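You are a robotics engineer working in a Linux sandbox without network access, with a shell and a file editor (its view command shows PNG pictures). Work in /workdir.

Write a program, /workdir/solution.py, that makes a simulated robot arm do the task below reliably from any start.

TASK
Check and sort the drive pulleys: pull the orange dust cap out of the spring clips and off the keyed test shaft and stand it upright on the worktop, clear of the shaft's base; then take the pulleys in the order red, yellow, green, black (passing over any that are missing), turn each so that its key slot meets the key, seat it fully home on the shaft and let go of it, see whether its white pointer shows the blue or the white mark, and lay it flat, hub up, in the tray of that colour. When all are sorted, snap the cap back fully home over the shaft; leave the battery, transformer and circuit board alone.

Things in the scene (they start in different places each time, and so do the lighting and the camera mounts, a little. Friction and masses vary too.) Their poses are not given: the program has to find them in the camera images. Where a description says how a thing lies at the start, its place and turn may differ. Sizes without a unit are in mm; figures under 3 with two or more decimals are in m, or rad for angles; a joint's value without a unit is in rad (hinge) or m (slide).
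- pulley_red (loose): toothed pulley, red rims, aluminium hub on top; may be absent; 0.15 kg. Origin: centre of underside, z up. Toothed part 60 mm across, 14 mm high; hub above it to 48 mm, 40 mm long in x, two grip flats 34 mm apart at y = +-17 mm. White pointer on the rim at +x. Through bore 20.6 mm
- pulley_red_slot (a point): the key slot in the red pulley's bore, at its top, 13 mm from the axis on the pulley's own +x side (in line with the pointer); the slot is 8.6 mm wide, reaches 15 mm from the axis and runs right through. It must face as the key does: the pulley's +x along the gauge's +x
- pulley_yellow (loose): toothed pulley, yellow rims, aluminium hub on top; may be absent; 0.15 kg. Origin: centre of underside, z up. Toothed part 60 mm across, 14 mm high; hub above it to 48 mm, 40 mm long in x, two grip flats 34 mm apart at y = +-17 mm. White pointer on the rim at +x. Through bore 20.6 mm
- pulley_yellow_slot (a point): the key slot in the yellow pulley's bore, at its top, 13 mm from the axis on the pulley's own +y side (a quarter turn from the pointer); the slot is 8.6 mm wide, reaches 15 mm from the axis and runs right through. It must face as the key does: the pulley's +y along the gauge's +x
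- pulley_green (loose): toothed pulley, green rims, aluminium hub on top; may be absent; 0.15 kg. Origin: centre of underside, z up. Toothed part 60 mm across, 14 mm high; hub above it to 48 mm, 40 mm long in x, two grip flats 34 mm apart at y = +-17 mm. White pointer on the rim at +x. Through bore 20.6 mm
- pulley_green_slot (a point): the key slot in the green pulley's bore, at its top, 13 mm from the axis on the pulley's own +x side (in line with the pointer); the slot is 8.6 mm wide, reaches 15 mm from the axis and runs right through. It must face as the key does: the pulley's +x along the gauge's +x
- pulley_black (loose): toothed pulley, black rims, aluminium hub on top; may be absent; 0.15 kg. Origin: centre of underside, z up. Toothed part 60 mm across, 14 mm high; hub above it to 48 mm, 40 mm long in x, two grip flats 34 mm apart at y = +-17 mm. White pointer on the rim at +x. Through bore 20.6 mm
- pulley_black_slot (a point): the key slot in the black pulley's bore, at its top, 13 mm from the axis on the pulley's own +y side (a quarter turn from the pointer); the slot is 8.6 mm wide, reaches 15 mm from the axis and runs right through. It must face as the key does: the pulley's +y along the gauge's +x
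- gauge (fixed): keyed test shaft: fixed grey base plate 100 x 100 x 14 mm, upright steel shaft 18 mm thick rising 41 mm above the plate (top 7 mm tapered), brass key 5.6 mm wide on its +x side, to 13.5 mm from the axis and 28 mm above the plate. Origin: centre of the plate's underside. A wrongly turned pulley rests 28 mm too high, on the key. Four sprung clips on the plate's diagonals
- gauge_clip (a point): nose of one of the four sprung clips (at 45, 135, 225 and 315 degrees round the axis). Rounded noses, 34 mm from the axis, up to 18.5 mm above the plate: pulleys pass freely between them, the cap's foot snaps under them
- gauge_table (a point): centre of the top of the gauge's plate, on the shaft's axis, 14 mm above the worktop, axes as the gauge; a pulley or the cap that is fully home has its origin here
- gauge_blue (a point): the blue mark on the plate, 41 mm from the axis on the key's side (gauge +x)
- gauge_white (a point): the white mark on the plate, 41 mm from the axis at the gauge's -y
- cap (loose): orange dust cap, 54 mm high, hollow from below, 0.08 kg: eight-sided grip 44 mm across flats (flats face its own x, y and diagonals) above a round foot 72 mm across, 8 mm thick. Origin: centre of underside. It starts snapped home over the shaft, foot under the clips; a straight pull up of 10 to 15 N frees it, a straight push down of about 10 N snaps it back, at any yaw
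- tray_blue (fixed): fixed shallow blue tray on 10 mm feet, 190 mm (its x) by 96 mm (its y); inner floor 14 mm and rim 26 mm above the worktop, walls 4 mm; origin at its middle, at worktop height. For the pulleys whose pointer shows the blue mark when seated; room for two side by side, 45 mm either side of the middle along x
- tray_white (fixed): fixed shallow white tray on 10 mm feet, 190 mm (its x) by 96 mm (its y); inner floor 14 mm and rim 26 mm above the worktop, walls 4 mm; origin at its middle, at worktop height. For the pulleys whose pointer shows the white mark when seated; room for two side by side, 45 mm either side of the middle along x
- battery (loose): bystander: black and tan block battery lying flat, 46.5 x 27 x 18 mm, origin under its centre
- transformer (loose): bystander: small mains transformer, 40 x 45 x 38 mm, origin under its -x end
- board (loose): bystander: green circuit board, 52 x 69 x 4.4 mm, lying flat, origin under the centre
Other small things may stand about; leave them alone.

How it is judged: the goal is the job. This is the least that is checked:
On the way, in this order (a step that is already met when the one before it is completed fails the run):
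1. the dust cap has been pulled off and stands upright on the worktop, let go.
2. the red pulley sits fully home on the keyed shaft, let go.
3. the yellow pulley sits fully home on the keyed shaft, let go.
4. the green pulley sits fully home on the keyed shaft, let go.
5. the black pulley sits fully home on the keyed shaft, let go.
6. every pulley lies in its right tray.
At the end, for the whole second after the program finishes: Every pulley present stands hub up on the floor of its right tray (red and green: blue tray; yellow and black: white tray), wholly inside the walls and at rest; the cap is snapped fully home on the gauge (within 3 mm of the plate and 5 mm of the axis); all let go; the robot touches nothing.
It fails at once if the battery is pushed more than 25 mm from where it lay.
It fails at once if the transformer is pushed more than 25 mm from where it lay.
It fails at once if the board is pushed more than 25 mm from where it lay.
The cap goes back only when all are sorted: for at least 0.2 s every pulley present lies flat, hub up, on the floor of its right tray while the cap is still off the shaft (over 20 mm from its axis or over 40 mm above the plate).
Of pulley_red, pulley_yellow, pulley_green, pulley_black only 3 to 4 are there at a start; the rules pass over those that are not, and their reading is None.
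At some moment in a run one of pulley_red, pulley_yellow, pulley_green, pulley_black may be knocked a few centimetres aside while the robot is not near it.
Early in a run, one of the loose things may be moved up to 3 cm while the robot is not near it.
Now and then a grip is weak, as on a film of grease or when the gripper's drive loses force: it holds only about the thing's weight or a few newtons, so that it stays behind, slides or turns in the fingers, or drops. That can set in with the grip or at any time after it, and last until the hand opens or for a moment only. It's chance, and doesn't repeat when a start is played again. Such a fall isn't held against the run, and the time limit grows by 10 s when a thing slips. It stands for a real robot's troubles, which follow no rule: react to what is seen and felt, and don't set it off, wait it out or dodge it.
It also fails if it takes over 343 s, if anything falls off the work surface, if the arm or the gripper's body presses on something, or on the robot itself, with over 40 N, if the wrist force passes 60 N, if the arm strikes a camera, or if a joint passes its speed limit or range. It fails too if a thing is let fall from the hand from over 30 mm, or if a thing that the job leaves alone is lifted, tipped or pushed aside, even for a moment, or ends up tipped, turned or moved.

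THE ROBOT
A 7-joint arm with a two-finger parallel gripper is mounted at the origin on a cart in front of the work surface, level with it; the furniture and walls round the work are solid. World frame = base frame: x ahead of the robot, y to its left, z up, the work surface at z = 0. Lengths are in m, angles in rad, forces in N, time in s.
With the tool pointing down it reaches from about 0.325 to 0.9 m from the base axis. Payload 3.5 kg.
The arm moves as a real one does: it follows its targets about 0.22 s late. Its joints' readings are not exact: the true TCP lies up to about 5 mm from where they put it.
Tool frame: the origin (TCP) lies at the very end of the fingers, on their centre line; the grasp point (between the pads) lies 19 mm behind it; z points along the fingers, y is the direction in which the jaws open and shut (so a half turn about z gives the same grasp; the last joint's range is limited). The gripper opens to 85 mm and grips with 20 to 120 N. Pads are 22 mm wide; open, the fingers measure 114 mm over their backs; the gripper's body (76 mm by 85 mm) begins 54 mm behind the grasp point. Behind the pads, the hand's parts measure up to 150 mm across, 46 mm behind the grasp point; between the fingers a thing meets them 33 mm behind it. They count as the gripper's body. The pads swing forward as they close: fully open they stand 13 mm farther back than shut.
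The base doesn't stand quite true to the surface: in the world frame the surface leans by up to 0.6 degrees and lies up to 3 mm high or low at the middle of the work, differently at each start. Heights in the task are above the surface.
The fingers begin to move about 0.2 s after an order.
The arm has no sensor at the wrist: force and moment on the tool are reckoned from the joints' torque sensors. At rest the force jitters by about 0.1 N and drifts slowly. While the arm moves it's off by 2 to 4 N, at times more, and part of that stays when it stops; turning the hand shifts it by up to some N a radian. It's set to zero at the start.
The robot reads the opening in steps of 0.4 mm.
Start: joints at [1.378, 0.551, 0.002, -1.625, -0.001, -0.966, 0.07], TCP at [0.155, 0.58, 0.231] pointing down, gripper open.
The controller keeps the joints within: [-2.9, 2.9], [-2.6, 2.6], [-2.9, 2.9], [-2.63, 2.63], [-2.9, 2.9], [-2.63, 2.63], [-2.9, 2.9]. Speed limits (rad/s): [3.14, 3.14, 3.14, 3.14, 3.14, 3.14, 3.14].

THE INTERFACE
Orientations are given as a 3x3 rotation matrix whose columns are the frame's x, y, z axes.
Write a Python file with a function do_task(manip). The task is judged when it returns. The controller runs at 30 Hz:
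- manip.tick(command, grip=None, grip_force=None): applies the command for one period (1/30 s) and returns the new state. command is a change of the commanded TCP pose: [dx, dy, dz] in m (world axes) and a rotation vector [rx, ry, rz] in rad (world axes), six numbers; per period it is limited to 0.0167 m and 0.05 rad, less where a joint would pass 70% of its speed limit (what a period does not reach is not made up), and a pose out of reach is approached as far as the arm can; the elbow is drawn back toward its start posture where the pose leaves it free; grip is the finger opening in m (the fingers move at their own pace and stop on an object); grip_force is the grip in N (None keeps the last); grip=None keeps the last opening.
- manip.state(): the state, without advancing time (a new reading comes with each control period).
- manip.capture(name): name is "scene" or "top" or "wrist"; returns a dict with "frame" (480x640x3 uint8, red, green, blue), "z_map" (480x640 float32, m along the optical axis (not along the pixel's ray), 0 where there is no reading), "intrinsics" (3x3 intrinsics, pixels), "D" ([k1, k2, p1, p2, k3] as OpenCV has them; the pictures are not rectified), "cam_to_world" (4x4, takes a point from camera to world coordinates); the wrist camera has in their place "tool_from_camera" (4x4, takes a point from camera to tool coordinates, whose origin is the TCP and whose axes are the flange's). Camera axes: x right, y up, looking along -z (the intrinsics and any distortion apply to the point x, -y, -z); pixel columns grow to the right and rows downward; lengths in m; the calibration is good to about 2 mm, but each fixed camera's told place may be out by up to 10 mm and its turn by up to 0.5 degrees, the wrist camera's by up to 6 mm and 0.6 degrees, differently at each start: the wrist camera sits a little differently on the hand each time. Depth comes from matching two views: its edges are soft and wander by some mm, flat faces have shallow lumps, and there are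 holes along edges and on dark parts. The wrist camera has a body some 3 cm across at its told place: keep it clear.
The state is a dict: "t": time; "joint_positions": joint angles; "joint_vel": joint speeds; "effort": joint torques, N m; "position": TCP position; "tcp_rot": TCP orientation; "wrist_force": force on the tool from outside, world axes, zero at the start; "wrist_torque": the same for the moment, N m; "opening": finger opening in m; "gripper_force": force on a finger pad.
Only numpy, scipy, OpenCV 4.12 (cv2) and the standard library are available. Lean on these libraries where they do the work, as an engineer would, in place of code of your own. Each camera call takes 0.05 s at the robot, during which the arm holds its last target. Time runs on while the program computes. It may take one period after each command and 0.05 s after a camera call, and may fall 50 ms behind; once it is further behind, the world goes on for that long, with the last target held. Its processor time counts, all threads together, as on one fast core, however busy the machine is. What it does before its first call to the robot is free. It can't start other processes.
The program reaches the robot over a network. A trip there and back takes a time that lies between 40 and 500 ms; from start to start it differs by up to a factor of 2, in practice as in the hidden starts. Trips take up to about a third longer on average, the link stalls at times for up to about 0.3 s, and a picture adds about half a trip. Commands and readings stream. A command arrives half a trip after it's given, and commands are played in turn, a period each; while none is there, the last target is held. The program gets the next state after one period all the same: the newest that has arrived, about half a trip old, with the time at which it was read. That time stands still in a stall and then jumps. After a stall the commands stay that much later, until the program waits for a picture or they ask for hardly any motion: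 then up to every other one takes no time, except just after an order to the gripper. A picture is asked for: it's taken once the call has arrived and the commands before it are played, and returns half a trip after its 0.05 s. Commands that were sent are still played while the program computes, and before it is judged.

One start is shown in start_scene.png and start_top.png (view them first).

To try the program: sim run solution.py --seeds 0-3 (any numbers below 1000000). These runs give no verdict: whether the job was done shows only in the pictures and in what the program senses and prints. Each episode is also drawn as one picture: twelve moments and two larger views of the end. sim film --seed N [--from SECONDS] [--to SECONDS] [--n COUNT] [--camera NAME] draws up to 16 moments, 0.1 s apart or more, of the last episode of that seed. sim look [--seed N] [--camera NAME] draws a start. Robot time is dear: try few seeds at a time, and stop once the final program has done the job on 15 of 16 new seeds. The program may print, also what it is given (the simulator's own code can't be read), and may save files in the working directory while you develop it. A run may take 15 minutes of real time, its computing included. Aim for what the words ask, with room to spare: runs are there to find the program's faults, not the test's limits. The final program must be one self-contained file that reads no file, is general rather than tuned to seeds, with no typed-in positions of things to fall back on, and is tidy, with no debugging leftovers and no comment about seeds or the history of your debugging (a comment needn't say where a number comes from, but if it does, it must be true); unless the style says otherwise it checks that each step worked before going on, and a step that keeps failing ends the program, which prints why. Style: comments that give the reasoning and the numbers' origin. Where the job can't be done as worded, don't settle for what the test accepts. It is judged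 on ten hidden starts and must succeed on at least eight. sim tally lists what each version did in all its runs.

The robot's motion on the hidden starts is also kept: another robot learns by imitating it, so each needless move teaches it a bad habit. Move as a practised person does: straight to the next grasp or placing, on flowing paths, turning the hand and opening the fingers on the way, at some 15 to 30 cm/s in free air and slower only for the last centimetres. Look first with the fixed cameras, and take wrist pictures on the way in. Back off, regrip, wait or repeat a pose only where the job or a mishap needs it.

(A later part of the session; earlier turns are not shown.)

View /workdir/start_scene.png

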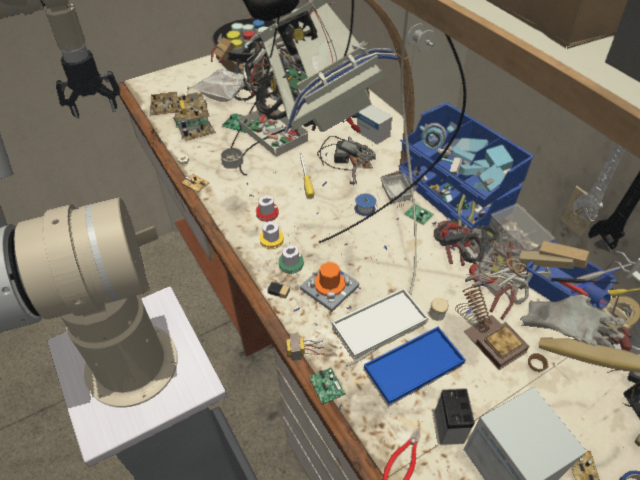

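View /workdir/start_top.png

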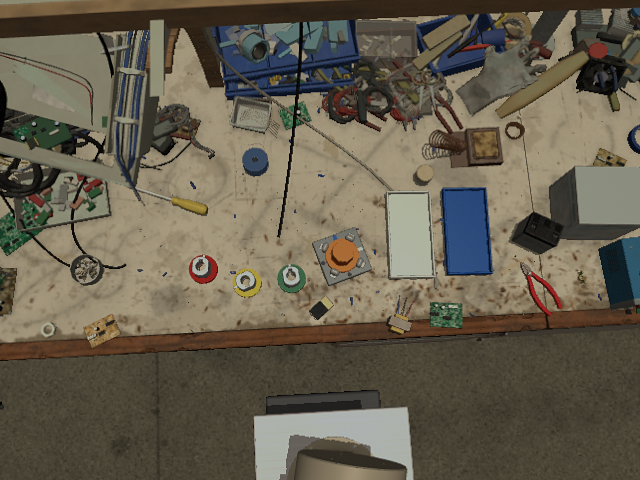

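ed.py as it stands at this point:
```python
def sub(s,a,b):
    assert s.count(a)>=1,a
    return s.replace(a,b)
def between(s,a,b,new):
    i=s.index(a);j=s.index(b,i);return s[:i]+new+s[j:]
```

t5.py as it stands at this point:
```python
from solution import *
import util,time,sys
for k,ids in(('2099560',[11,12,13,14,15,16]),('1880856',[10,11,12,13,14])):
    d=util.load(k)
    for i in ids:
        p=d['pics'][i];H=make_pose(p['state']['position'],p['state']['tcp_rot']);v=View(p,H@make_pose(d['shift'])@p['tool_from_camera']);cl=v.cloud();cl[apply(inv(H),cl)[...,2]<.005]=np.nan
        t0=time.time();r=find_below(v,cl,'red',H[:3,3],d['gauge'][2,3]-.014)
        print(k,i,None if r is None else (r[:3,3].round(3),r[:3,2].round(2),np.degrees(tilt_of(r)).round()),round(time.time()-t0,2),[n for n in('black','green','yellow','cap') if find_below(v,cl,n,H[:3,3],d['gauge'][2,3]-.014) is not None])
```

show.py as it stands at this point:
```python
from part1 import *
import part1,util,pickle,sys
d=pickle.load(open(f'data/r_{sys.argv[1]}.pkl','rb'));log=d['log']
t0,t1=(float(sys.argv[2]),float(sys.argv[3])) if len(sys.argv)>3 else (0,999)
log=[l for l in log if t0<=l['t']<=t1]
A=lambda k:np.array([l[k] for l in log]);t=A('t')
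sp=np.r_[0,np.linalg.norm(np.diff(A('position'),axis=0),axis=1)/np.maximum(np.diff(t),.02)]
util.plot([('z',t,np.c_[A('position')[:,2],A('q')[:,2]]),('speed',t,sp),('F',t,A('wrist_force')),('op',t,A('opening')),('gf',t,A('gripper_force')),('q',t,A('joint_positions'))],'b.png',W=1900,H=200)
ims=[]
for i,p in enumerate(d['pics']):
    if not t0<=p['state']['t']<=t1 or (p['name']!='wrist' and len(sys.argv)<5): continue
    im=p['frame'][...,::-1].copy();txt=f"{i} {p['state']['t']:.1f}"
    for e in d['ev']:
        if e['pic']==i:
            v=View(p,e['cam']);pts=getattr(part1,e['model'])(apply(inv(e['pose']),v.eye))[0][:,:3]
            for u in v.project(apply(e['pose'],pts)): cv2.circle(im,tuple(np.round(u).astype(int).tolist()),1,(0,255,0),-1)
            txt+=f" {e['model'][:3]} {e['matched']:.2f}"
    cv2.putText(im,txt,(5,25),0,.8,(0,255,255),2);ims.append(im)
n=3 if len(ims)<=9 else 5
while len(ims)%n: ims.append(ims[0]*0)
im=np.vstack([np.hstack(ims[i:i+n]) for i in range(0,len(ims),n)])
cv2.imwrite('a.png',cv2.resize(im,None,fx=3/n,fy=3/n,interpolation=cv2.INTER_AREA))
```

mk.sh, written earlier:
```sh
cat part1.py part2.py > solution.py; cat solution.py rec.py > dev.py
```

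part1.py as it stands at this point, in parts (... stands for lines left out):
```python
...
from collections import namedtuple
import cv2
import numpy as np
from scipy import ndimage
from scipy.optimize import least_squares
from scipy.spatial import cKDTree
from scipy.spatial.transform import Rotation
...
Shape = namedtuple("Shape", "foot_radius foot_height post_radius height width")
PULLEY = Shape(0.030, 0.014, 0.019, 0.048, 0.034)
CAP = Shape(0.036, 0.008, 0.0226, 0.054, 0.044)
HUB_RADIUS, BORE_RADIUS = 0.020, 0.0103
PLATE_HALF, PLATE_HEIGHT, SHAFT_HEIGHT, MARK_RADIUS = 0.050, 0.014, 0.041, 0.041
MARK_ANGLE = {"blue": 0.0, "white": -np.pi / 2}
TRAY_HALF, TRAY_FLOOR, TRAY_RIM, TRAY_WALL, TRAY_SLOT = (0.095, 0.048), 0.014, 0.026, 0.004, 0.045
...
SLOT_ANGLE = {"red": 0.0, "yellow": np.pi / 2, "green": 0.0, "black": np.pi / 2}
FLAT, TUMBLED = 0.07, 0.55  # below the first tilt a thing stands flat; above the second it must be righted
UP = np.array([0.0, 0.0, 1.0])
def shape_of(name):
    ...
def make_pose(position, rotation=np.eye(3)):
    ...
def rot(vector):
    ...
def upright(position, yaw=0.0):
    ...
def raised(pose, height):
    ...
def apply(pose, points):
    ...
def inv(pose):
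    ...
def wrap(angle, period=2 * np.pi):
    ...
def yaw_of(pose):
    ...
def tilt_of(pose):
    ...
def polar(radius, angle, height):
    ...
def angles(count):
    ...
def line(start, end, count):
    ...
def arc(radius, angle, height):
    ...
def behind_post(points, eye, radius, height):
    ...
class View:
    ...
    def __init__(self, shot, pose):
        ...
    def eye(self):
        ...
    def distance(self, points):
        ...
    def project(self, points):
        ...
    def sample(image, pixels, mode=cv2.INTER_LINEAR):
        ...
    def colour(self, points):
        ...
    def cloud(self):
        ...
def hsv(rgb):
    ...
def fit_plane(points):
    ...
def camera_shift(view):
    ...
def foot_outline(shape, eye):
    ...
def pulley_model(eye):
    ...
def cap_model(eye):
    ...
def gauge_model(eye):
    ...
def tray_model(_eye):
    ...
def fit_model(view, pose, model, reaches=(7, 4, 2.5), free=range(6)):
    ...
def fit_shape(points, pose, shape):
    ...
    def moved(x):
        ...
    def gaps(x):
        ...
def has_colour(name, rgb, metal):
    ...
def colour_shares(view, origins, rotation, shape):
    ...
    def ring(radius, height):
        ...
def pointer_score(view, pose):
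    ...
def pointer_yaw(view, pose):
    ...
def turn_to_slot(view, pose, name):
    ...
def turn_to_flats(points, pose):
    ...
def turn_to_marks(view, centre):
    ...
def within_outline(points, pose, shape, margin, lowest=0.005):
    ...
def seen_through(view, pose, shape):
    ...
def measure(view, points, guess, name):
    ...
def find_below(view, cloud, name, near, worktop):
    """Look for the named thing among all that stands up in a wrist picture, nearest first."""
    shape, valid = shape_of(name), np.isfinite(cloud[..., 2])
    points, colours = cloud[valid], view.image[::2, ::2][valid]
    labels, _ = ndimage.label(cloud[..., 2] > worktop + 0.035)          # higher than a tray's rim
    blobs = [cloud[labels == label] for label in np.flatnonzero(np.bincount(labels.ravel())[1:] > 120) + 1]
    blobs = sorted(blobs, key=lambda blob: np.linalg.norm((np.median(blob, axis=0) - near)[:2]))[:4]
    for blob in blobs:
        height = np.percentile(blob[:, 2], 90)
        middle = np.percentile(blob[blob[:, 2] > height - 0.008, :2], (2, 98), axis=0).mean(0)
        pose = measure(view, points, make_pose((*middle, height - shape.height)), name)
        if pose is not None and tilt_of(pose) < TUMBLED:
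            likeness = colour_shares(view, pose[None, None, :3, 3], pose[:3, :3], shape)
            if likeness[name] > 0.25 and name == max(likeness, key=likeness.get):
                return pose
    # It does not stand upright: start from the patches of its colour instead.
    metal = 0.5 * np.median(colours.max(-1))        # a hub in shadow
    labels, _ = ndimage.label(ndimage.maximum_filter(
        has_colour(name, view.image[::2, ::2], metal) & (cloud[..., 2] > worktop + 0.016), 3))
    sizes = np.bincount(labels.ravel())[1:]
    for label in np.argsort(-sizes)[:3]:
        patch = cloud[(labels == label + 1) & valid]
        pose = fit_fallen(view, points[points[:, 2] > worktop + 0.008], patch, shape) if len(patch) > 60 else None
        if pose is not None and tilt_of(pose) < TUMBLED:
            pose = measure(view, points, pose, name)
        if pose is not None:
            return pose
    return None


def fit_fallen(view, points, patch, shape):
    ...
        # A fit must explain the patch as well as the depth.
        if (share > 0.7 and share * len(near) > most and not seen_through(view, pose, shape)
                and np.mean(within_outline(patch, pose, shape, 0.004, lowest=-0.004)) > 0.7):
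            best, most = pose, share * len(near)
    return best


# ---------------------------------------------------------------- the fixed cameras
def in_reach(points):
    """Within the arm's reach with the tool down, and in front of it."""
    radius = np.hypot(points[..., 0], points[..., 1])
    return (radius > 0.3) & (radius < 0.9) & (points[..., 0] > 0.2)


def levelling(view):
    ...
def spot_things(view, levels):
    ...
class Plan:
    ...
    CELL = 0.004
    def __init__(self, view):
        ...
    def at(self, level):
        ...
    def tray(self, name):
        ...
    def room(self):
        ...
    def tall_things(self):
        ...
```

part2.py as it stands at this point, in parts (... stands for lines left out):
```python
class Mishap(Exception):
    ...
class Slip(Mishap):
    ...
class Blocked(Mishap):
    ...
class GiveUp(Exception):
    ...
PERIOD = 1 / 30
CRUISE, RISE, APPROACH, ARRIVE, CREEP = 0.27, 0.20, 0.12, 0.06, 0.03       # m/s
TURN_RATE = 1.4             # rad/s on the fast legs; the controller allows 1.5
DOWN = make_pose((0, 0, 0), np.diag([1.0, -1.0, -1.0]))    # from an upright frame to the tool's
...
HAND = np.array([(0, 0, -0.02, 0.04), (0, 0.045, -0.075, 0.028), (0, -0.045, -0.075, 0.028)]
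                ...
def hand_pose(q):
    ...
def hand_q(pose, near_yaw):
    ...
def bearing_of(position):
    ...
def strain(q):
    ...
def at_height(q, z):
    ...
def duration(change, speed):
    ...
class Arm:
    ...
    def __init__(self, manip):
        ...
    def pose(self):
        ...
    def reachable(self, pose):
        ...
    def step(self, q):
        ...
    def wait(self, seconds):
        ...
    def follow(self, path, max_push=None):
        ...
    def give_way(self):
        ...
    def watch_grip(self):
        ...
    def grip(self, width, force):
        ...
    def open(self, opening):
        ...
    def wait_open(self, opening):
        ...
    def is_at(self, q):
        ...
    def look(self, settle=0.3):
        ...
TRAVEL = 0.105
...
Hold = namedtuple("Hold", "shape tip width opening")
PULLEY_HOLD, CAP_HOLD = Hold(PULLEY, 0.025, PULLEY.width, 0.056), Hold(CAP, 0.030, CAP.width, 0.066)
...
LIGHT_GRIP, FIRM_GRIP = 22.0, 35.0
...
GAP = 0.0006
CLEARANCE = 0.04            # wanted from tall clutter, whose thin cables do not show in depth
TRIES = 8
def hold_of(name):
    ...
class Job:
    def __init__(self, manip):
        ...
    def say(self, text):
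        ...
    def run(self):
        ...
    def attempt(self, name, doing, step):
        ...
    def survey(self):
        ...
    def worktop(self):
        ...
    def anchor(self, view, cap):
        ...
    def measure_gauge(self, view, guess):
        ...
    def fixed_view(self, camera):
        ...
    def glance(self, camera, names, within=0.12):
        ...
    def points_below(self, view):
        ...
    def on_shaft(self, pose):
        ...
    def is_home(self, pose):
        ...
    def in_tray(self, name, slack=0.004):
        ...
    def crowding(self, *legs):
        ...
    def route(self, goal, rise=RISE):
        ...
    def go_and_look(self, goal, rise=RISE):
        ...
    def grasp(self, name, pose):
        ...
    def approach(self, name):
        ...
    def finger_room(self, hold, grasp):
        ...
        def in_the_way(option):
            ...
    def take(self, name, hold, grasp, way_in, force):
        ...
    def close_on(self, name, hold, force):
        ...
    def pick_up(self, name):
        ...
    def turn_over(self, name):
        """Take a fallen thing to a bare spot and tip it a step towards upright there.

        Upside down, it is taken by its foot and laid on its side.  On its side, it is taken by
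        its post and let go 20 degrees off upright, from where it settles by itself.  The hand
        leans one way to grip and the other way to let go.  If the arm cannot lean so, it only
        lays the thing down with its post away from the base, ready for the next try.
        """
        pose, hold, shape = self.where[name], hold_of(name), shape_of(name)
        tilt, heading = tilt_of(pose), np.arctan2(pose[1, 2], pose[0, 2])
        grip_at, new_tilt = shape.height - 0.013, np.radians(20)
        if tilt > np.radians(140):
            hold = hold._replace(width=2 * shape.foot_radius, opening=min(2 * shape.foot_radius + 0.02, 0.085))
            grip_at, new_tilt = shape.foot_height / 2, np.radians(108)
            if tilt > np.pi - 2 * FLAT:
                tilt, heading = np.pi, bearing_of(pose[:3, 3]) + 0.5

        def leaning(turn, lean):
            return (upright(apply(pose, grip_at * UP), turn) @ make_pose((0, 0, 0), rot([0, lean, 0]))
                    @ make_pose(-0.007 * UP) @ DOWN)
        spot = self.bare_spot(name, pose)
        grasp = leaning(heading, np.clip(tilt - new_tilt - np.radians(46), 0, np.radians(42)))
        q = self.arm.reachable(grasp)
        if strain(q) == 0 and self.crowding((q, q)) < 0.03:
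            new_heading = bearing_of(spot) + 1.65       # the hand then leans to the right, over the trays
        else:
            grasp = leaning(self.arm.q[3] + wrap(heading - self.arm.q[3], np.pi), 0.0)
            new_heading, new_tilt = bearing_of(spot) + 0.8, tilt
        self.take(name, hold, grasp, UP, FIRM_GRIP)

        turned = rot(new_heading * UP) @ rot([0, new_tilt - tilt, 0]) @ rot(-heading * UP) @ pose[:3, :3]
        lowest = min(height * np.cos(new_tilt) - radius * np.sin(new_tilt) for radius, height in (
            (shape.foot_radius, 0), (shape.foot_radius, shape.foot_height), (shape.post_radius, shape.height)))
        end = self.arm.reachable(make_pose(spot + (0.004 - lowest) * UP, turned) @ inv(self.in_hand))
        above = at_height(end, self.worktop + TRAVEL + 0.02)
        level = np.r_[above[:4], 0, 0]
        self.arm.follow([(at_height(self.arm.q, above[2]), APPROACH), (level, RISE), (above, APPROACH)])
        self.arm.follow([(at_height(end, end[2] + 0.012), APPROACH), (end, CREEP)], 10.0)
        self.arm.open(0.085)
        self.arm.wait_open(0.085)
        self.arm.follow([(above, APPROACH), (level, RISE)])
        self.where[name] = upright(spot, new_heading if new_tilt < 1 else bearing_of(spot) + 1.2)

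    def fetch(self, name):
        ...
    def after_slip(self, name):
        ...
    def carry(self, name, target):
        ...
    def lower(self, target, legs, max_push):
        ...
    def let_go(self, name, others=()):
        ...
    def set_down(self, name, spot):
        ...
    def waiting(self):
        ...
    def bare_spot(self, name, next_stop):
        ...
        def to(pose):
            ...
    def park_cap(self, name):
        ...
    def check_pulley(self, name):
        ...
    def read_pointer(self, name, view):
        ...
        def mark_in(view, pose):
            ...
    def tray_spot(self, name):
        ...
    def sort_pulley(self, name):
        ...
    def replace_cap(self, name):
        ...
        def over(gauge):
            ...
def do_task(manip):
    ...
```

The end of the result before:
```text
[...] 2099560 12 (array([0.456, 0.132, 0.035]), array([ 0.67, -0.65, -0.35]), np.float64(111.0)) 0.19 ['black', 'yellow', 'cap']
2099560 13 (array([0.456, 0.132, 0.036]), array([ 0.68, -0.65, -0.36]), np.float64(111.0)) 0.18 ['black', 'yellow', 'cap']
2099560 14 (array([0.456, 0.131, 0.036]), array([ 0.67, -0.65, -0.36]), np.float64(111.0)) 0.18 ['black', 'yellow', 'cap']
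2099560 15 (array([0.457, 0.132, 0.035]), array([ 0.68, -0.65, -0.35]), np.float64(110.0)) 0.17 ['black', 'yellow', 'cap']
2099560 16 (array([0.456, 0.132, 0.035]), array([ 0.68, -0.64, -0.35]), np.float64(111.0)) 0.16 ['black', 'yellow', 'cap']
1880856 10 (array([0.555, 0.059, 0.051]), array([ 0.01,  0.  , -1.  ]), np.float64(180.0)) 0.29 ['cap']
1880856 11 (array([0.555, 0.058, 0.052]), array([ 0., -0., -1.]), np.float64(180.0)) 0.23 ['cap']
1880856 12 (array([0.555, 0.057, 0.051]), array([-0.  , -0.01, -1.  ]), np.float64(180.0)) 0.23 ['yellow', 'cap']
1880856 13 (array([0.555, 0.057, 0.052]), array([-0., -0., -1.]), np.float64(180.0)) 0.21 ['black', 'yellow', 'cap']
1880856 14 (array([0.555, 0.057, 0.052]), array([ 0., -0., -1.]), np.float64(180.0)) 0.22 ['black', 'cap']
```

```bash
cd /workdir; python3 - <<'E'
from ed import *
s=open('t5.py').read()
s=s[:s.index("        t0=time")]+'''        for n in('red','black','green','yellow','cap'):
            r=find_below(v,cl,n,H[:3,3],d['gauge'][2,3]-.014)
            if r is not None: print(k,i,n,r[:3,3].round(3),np.degrees(tilt_of(r)).round())
'''
open('t5.py','w').write(s)
E
OMP_NUM_THREADS=1 python3 t5.py | grep -v red
```

```text
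2099560 11 black [0.355 0.061 0.041] 148.0
2099560 11 yellow [0.496 0.245 0.021] 174.0
2099560 11 cap [ 0.594 -0.046  0.001] 1.0
2099560 12 black [ 0.351  0.062 -0.008] 102.0
2099560 12 yellow [0.498 0.244 0.004] 1.0
2099560 12 cap [ 0.575  0.271 -0.001] 112.0
2099560 13 black [ 0.351  0.063 -0.008] 101.0
2099560 13 yellow [0.498 0.244 0.004] 2.0
2099560 13 cap [0.567 0.273 0.008] 136.0
2099560 14 black [ 0.351  0.06  -0.006] 106.0
2099560 14 yellow [0.498 0.244 0.004] 1.0
2099560 14 cap [0.572 0.284 0.005] 131.0
2099560 15 black [ 0.36   0.077 -0.005] 106.0
2099560 15 yellow [0.498 0.244 0.004] 1.0
2099560 15 cap [0.456 0.132 0.032] 111.0
2099560 16 black [ 0.35   0.063 -0.008] 100.0
2099560 16 yellow [0.498 0.244 0.004] 1.0
2099560 16 cap [ 0.577  0.28  -0.003] 109.0
1880856 10 cap [0.432 0.083 0.003] 0.0
1880856 11 cap [0.432 0.082 0.003] 1.0
1880856 12 yellow [0.571 0.27  0.015] 153.0
1880856 12 cap [0.431 0.081 0.003] 1.0
1880856 13 black [ 0.777 -0.064  0.002] 58.0
1880856 13 yellow [0.43  0.082 0.034] 34.0
1880856 13 cap [0.431 0.082 0.004] 0.0
1880856 14 black [ 0.778 -0.063  0.002] 60.0
1880856 14 cap [0.431 0.082 0.004] 0.0
```

```bash
cd /workdir; python3 - <<'E'
from ed import *
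s=open('part1.py').read()
s=between(s,"    # It does not stand upright:","# ---------------------------------------------------------------- the fixed",'''    pose = find_fallen(view, cloud, name, worktop)
    return pose if pose is None or tilt_of(pose) > TUMBLED else measure(view, points, pose, name)


def find_fallen(view, cloud, name, worktop):
    """Rough pose of the named thing if it leans, lies on its side or is upside down, or None."""
    shape, colours = shape_of(name), view.image[::2, ::2]
    above = cloud[..., 2] > worktop + 0.008
    coloured = has_colour(name, colours, 0.6 * np.median(colours.max(-1)))
    labels, _ = ndimage.label(ndimage.maximum_filter(coloured & (cloud[..., 2] > worktop + 0.02), 3))
    starts = [(np.pi, 0.0)] + [(tilt, turn) for tilt in np.radians([30, 108]) for turn in angles(6)]
    best, most = None, 0.0011       # m^2; half of the least outline that either shape has
    for label in np.argsort(-np.bincount(labels.ravel())[1:])[:3] + 1:
        patch = cloud[(labels == label) & above]        # taken to be part of the foot
        if len(patch) < 60 or np.percentile(patch[:, 2], 97) < worktop + 0.025:
            continue
        top = np.r_[np.percentile(patch[:, :2], (3, 97), axis=0).mean(0), np.percentile(patch[:, 2], 97)]
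        around = above & (np.linalg.norm(cloud - top, axis=-1) < 0.08) & (cloud[..., 2] > top[2] - 0.044)
        points, painted = cloud[around], coloured[around]
        point_area = (2 * view.distance(top) / view.K[0, 0]) ** 2
        for tilt, turn in starts:
            pose = (upright(top - shape.foot_radius * np.sin(tilt) * UP, turn)
                    @ make_pose((0, 0, 0), rot([0, tilt, 0])) @ make_pose(-shape.foot_height * (tilt < 1) * UP))
            for margin in (0.012, 0.004):
                near = within_outline(points, pose, shape, margin, lowest=-margin)
                pose, share = fit_shape(points[near], pose, shape) if near.sum() > 50 else (pose, 0.0)
            area = share * near.sum() * point_area
            if share < 0.7 or area < most or seen_through(view, pose, shape):
                continue
            post = apply(inv(pose), points)[:, 2] > shape.foot_height + 0.004
            foot_painted, post_painted = (painted[near & part].sum() / max((near & part).sum(), 30)
                                          for part in (~post, post))
            if (foot_painted > 0.35 and (post_painted < 0.5 if shape is PULLEY else foot_painted > 0.7)
                    and abs(pose[2, 3] + underside(shape, tilt_of(pose)) - worktop - 0.02) < 0.028):
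                best, most = pose, area
    return best


def underside(shape, tilt):
    """Height of a tilted shape's lowest point above its origin."""
    return min(height * np.cos(tilt) - radius * np.sin(tilt) for radius, height in (
        (shape.foot_radius, 0), (shape.foot_radius, shape.foot_height), (shape.post_radius, shape.height)))


''')
s=sub(s,'''    shape, valid = shape_of(name), np.isfinite(cloud[..., 2])
    points, colours = cloud[valid], view.image[::2, ::2][valid]
''','''    shape, points = shape_of(name), cloud[np.isfinite(cloud[..., 2])]
''')
open('part1.py','w').write(s)
s=open('part2.py').read()
s=between(s,"        lowest = min(height","        above = at_height(end",'''        target = make_pose(spot + (0.004 - underside(shape, new_tilt)) * UP, turned)
        end = self.arm.reachable(target @ inv(self.in_hand))
''')
open('part2.py','w').write(s)
E
sh mk.sh;OMP_NUM_THREADS=1 python3 t5.py
```

```text
2099560 11 red [0.54  0.133 0.035] 110.0
2099560 11 cap [ 0.594 -0.046  0.001] 1.0
2099560 12 red [0.456 0.132 0.035] 111.0
2099560 12 yellow [0.498 0.244 0.004] 1.0
2099560 13 red [0.456 0.132 0.036] 111.0
2099560 13 yellow [0.498 0.244 0.004] 2.0
2099560 14 red [0.456 0.131 0.036] 111.0
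2099560 14 yellow [0.498 0.244 0.004] 1.0
2099560 15 red [0.457 0.132 0.036] 111.0
2099560 15 yellow [0.498 0.244 0.004] 1.0
2099560 16 red [0.456 0.132 0.035] 110.0
2099560 16 yellow [0.498 0.244 0.004] 1.0
1880856 10 red [0.555 0.059 0.051] 180.0
1880856 10 cap [0.432 0.083 0.003] 0.0
1880856 11 red [0.555 0.058 0.052] 180.0
1880856 12 red [0.555 0.057 0.052] 180.0
1880856 12 cap [0.431 0.081 0.003] 1.0
1880856 13 red [0.555 0.057 0.052] 180.0
1880856 13 cap [0.431 0.082 0.004] 0.0
1880856 14 red [0.555 0.057 0.052] 180.0
1880856 14 cap [0.431 0.082 0.004] 0.0
```

```bash
cd /workdir; cat dev.py drop_tail.py > drop.py; sim run drop.py --seeds 7,12
```

```text
seed 7: ran (227.65 s, 12.5 s of it while the program computed)
  peaks (forces smoothed over 0.04 s; joint_speed as a share of its limit): {'wrist_N': 10.16, 'joint_speed': 0.6}
  printed:
    id 2099560
       0.0 s  found red, yellow, green, black
      10.7 s  cap off and standing on the worktop
      16.2 s  checking red: it slipped out of the fingers
      20.5 s  DROP a
      21.1 s  checking red: it slipped out of the fingers
      32.5 s  checking red: it had fallen over and had to be turned
      43.2 s  checking red: it had fallen over and had to be turned
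      52.2 s  red is fully home and shows the blue mark
      57.7 s  red lies in the blue tray
      69.5 s  yellow is fully home and shows the white mark
      71.7 s  DROP b
      72.3 s  sorting yellow: it slipped out of the fingers
      86.2 s  sorting yellow: it had fallen over and had to be turned
      94.2 s  yellow lies in the white tray
     105.7 s  green is fully home and shows the blue mark
     107.1 s  DROP c
     107.7 s  sorting green: it slipped out of the fingers
     117.5 s  green lies in the blue tray
     130.7 s  DROP d
     131.3 s  checking black: it slipped out of the fingers
     140.3 s  black is fully home and shows the white mark
     145.5 s  black lies in the white tray
     150.7 s  DROP e
     151.3 s  putting back cap: it slipped out of the fingers
     171.6 s  putting back cap: it had fallen over and had to be turned
     180.9 s  putting back cap: it had fallen over and had to be turned
     189.9 s  putting back cap: it had fallen over and had to be turned
     198.9 s  putting back cap: it had fallen over and had to be turned
     207.9 s  putting back cap: it had fallen over and had to be turned
     216.9 s  putting back cap: it had fallen over and had to be turned
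     226.1 s  putting back cap: it had fallen over and had to be turned
    Stopped: 8 tries failed; the last was putting back cap: it had fallen over and had to be turned
seed 12: ran (96.97 s, 1.41 s of it while the program computed)
  peaks (forces smoothed over 0.04 s; joint_speed as a share of its limit): {'wrist_N': 11.2, 'joint_speed': 0.55}
  printed:
    id 1880856
       0.0 s  found red, yellow, black
      11.7 s  cap off and standing on the worktop
      17.1 s  DROP a
      17.8 s  checking red: it slipped out of the fingers
      28.8 s  red is fully home and shows the blue mark
      34.1 s  red lies in the blue tray
      48.9 s  yellow is fully home and shows the white mark
      51.3 s  DROP b
      52.0 s  sorting yellow: it slipped out of the fingers
      59.8 s  yellow lies in the white tray
      73.4 s  black is fully home and shows the white mark
      75.3 s  DROP c
      75.5 s  sorting black: it slipped out of the fingers
      84.0 s  black lies in the white tray
      94.4 s  cap snapped home
      95.4 s  done
seed 7 drawn, picture: /workdir/pics/film_32_7.png
seed 12 drawn, picture: /workdir/pics/film_32_12.png
2 run
```

```bash
cd /workdir; python3 show.py 2099560 150 200; cp a.png a0.png; cp b.png b0.png; python3 show.py 2099560 20 140; sim film --seed 7 --from 173 --to 182 --n 12 --camera wrist
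```

View /workdir/a0.png

View /workdir/a.png

View /workdir/b.png

```text
picture: /workdir/pics/part_3_7.png
```

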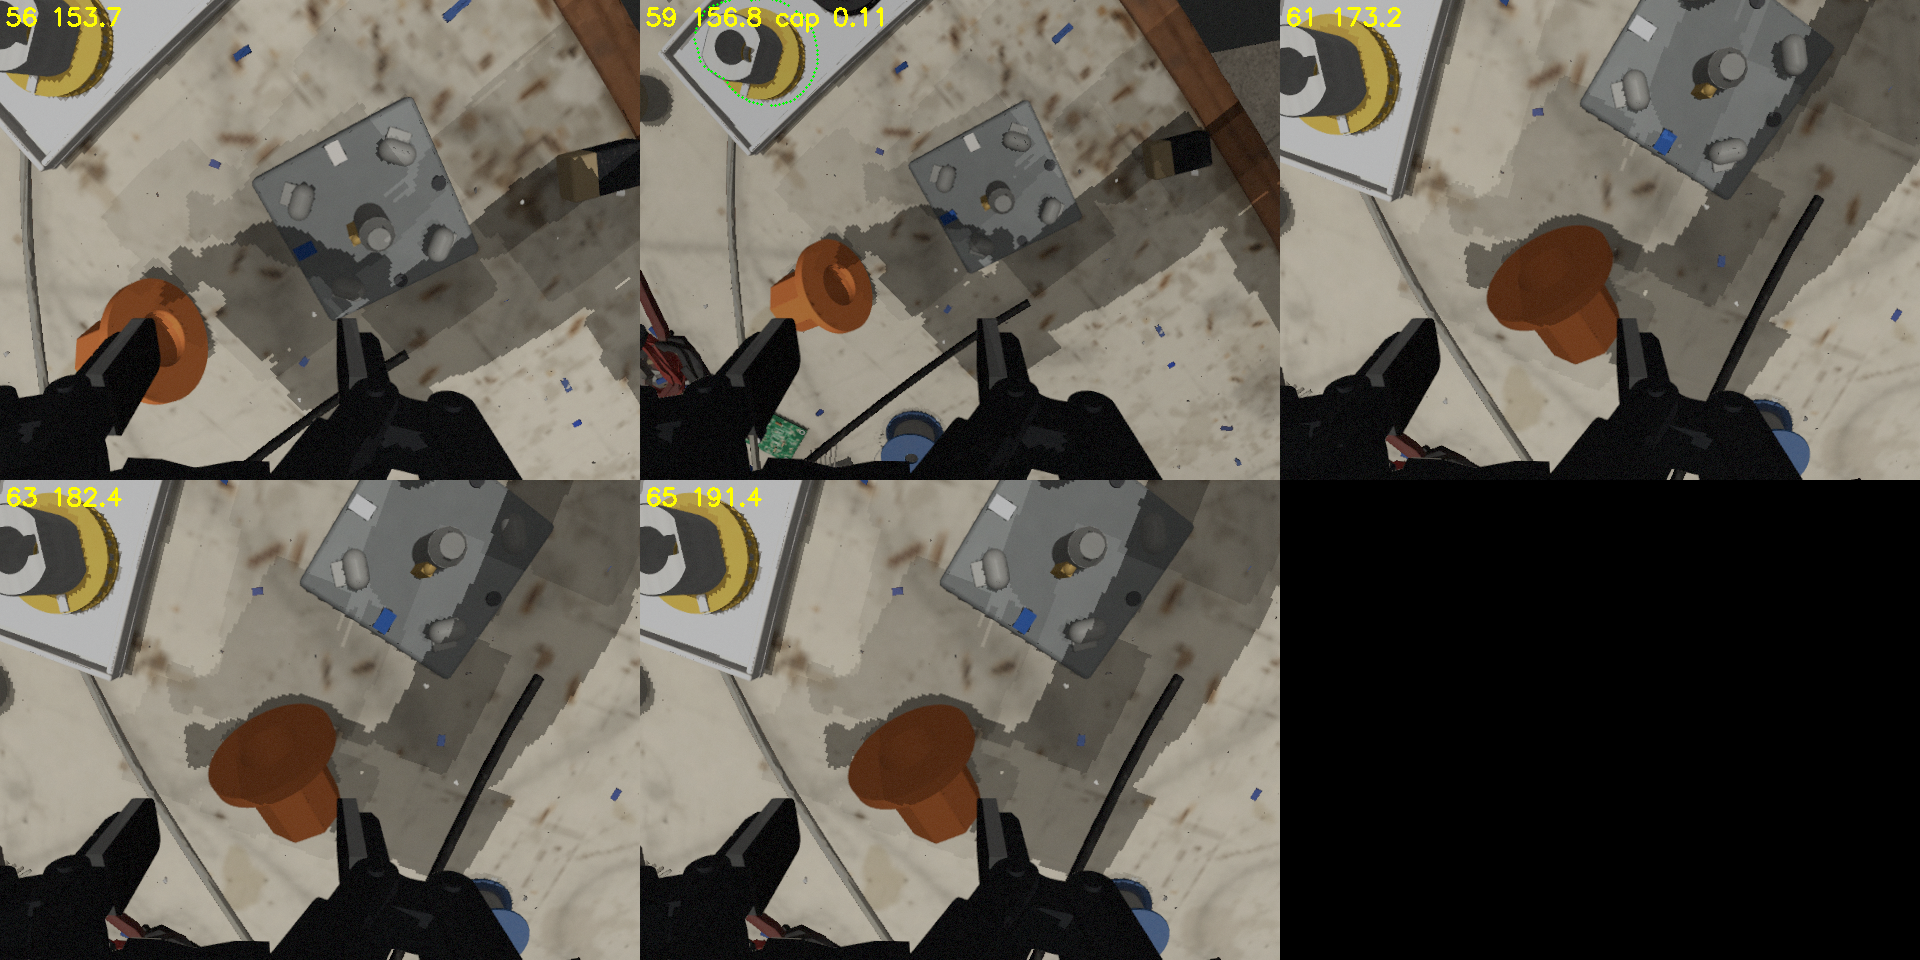

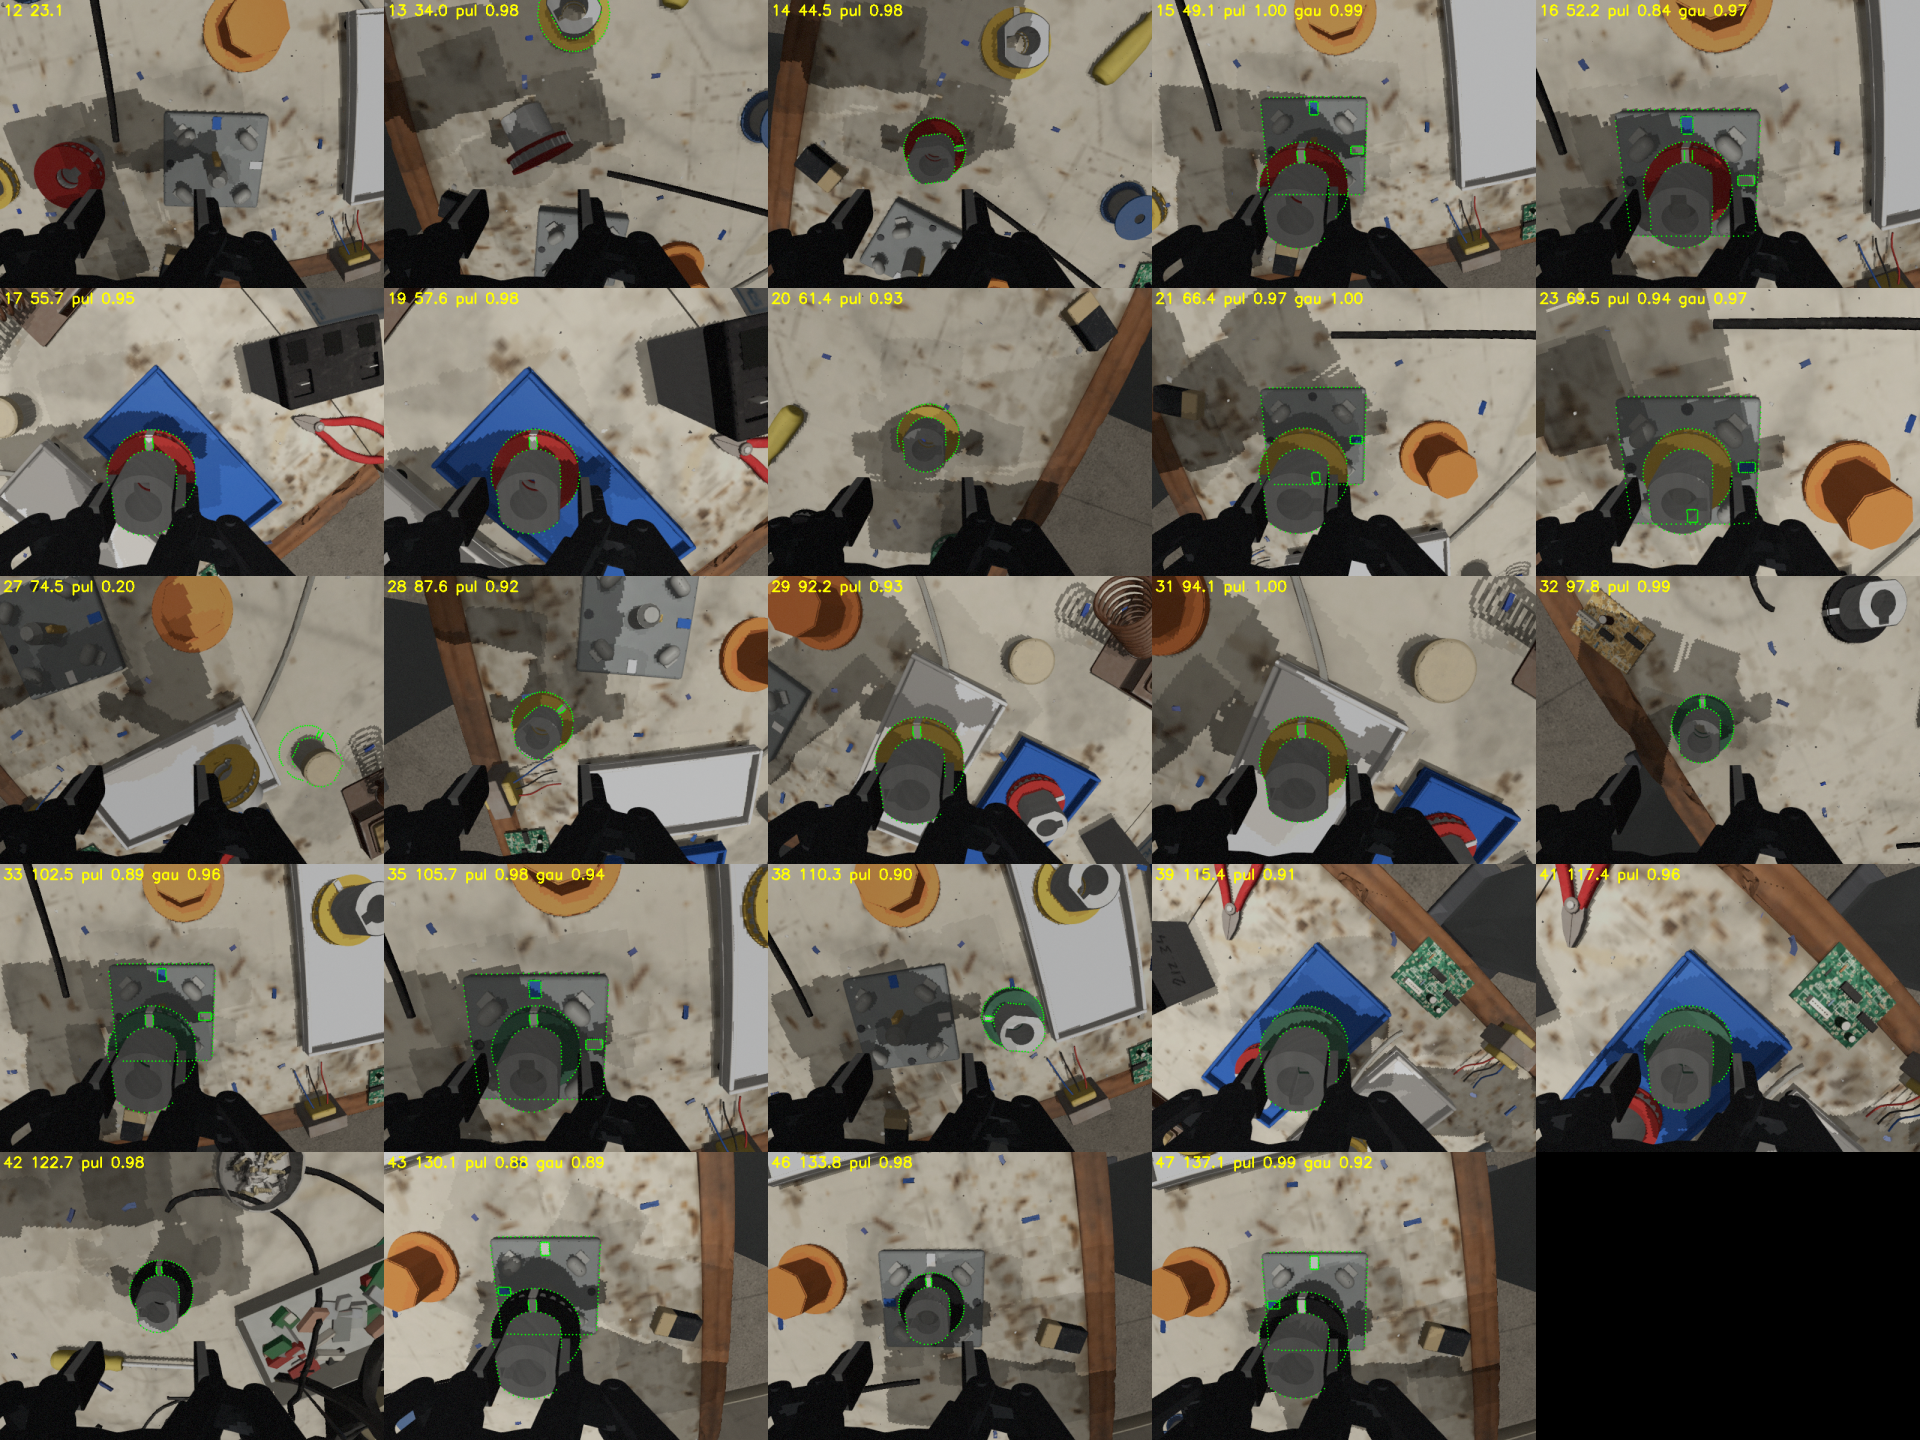

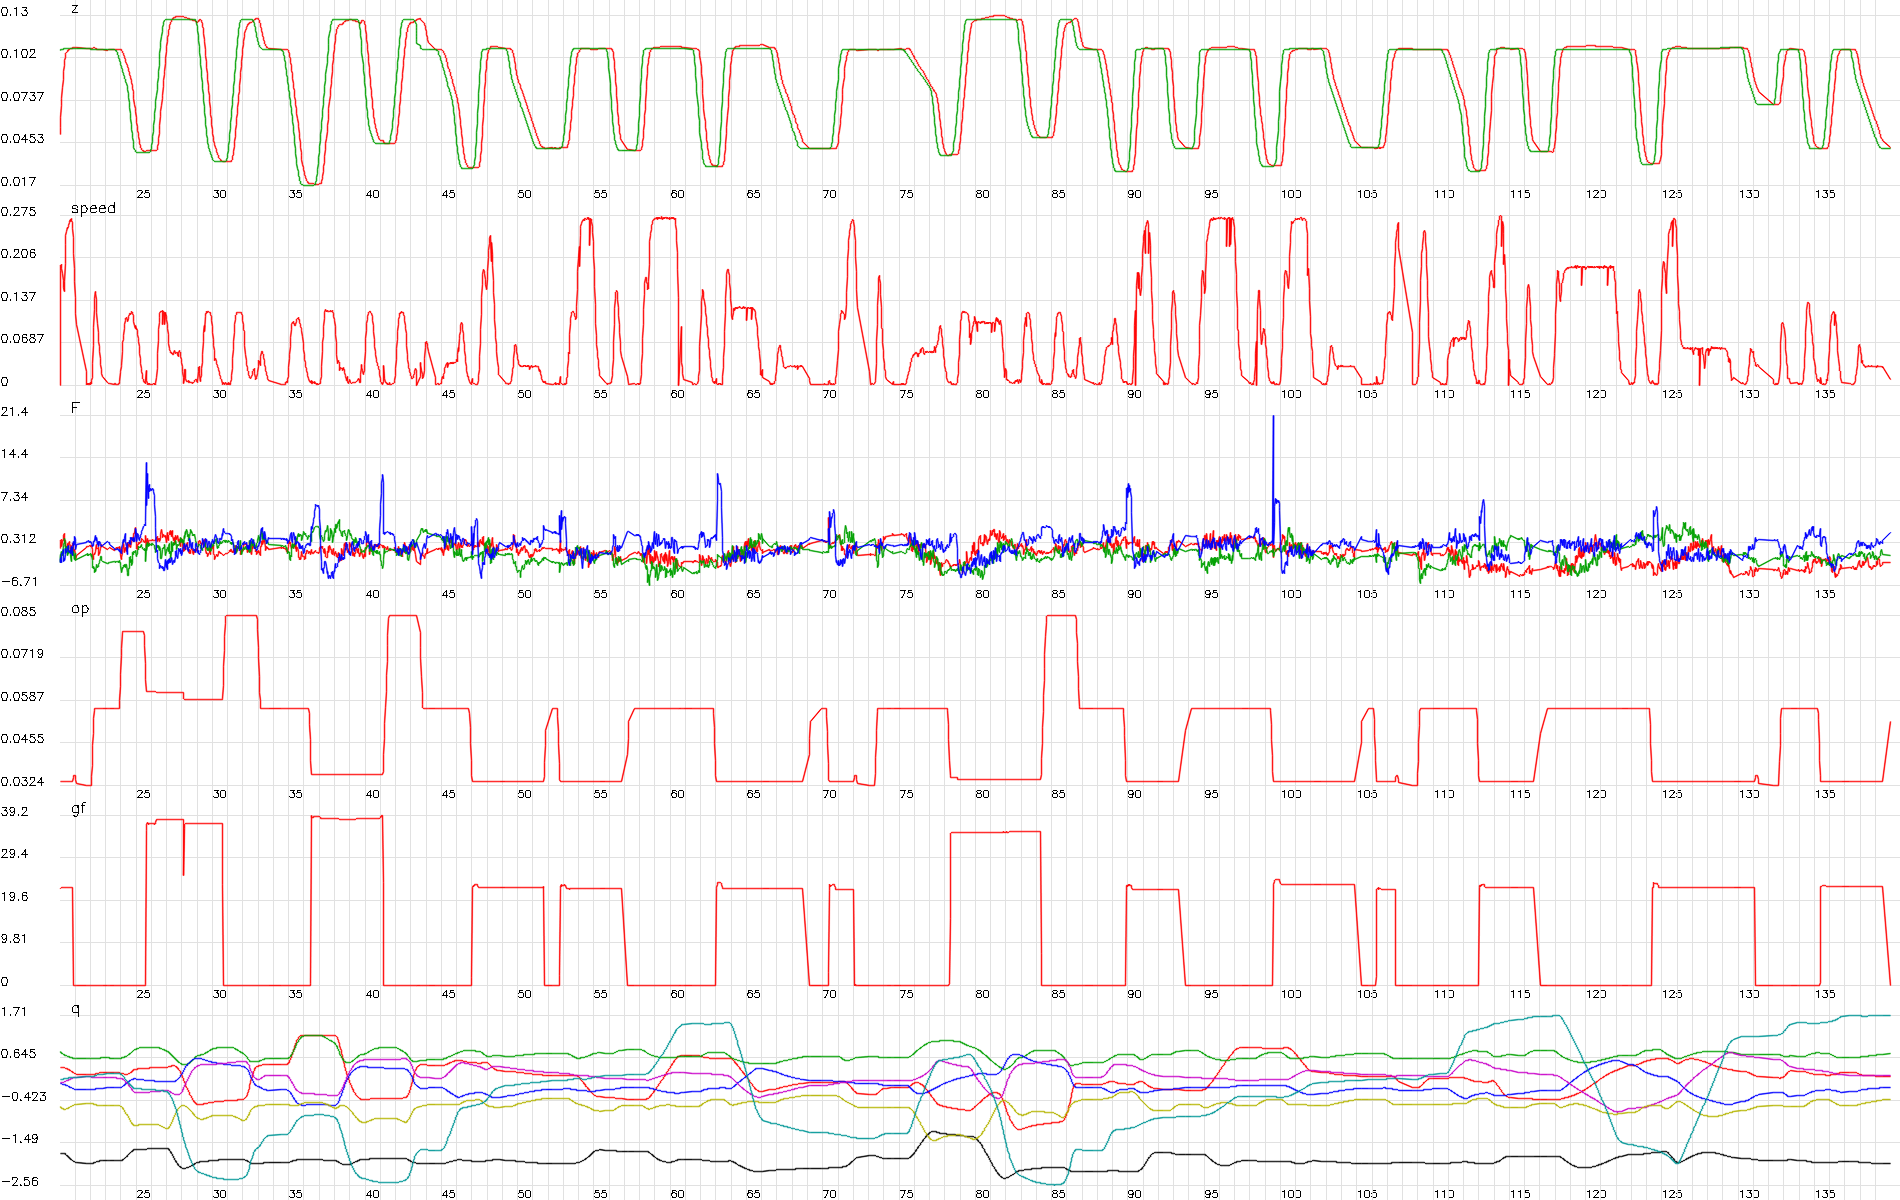

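```bash
cd /workdir; python3 - <<'E'
from ed import *
s=open('part2.py').read()
s=between(s,"        def leaning(turn, lean):","        self.take(name, hold, grasp, UP",'''        def leaning(point, turn, lean):
            return (upright(point, turn) @ make_pose((0, 0, 0), rot([0, lean, 0]))
                    @ make_pose(-0.007 * UP) @ DOWN)

        def awkwardness(point, turn):
            q = self.arm.reachable(leaning(point, turn, lean))
            return 10 * strain(q) + self.crowding((q, q))
        lean = np.clip(tilt - new_tilt - np.radians(46), 0, np.radians(42))
        point, spot = apply(pose, grip_at * UP), self.bare_spot(name, pose)
        if awkwardness(point, heading) < CLEARANCE:
            grasp = leaning(point, heading, lean)
            new_heading = bearing_of(spot) + 1.65       # the hand then leans to the right, over the trays
        else:
            grasp = leaning(point, self.arm.q[3] + wrap(heading - self.arm.q[3], np.pi), 0.0)
            new_tilt, new_heading = tilt, min(bearing_of(spot) + np.array([-0.8, -1.3, 0.8, 1.3, 0.0]), key=(
                lambda turn: awkwardness(spot + polar(grip_at, turn, point[2] - self.worktop), turn)))
''')
s=sub(s,"with its post away from the base, ready for the next try","facing a way that suits the next try")
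s=sub(s,"new_heading if new_tilt < 1 else bearing_of(spot) + 1.2)","new_heading)")
open('part2.py','w').write(s)
E
sh mk.sh; sim run dev.py --seeds 1,14,6,8
```

```text
seed 1: ran (84.31 s, 0.38 s of it while the program computed)
  peaks (forces smoothed over 0.04 s; joint_speed as a share of its limit): {'wrist_N': 12.19, 'joint_speed': 0.5}
  printed:
    id 2269945
       0.0 s  found red, yellow, green, black
      10.3 s  cap off and standing on the worktop
      19.7 s  red is fully home and shows the blue mark
      24.4 s  red lies in the blue tray
      34.9 s  yellow is fully home and shows the white mark
      40.5 s  yellow lies in the white tray
      52.6 s  green is fully home and shows the blue mark
      57.1 s  green lies in the blue tray
      66.9 s  black is fully home and shows the white mark
      72.6 s  black lies in the white tray
      81.8 s  cap snapped home
      82.8 s  done
seed 14: ran (93.46 s, 0.29 s of it while the program computed)
  peaks (forces smoothed over 0.04 s; joint_speed as a share of its limit): {'wrist_N': 10.39, 'joint_speed': 0.42}
  printed:
    id 1875705
       0.0 s  found red, yellow, green, black
      10.5 s  cap off and standing on the worktop
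      22.4 s  red is fully home and shows the blue mark
      27.1 s  red lies in the blue tray
      39.0 s  yellow is fully home and shows the white mark
      44.9 s  yellow lies in the white tray
      50.9 s  checking green: it slipped out of the fingers
      59.7 s  green is fully home and shows the blue mark
      64.4 s  green lies in the blue tray
      75.7 s  black is fully home and shows the white mark
      80.8 s  black lies in the white tray
      91.0 s  cap snapped home
      92.0 s  done
seed 6: ran (77.08 s, 0.26 s of it while the program computed)
  peaks (forces smoothed over 0.04 s; joint_speed as a share of its limit): {'wrist_N': 12.22, 'joint_speed': 0.48}
  printed:
    id 2103711
       0.0 s  found red, green, black
      10.8 s  cap off and standing on the worktop
      22.4 s  red is fully home and shows the blue mark
      27.2 s  red lies in the blue tray
      39.6 s  green is fully home and shows the blue mark
      44.6 s  green lies in the blue tray
      50.2 s  checking black: it slipped out of the fingers
      59.2 s  black is fully home and shows the white mark
      64.9 s  black lies in the white tray
      74.6 s  cap snapped home
      75.6 s  done
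seed 8: ran (93.99 s, 0.23 s of it while the program computed)
  peaks (forces smoothed over 0.04 s; joint_speed as a share of its limit): {'wrist_N': 11.46, 'joint_speed': 0.39}
  printed:
    id 1981090
       0.0 s  found red, yellow, green, black
      10.8 s  cap off and standing on the worktop
      24.1 s  red is fully home and shows the blue mark
      29.1 s  red lies in the blue tray
      40.3 s  yellow is fully home and shows the white mark
      45.7 s  yellow lies in the white tray
      56.9 s  green is fully home and shows the blue mark
      61.7 s  green lies in the blue tray
      72.6 s  black is fully home and shows the white mark
      74.2 s  sorting black: it slipped out of the fingers
      81.9 s  black lies in the white tray
      91.5 s  cap snapped home
      92.5 s  done
seed 1 drawn, picture: /workdir/pics/film_36_1.png
seed 6 drawn, picture: /workdir/pics/film_36_6.png
seed 8 drawn, picture: /workdir/pics/film_36_8.png
seed 14 drawn, picture: /workdir/pics/film_36_14.png
4 run
```

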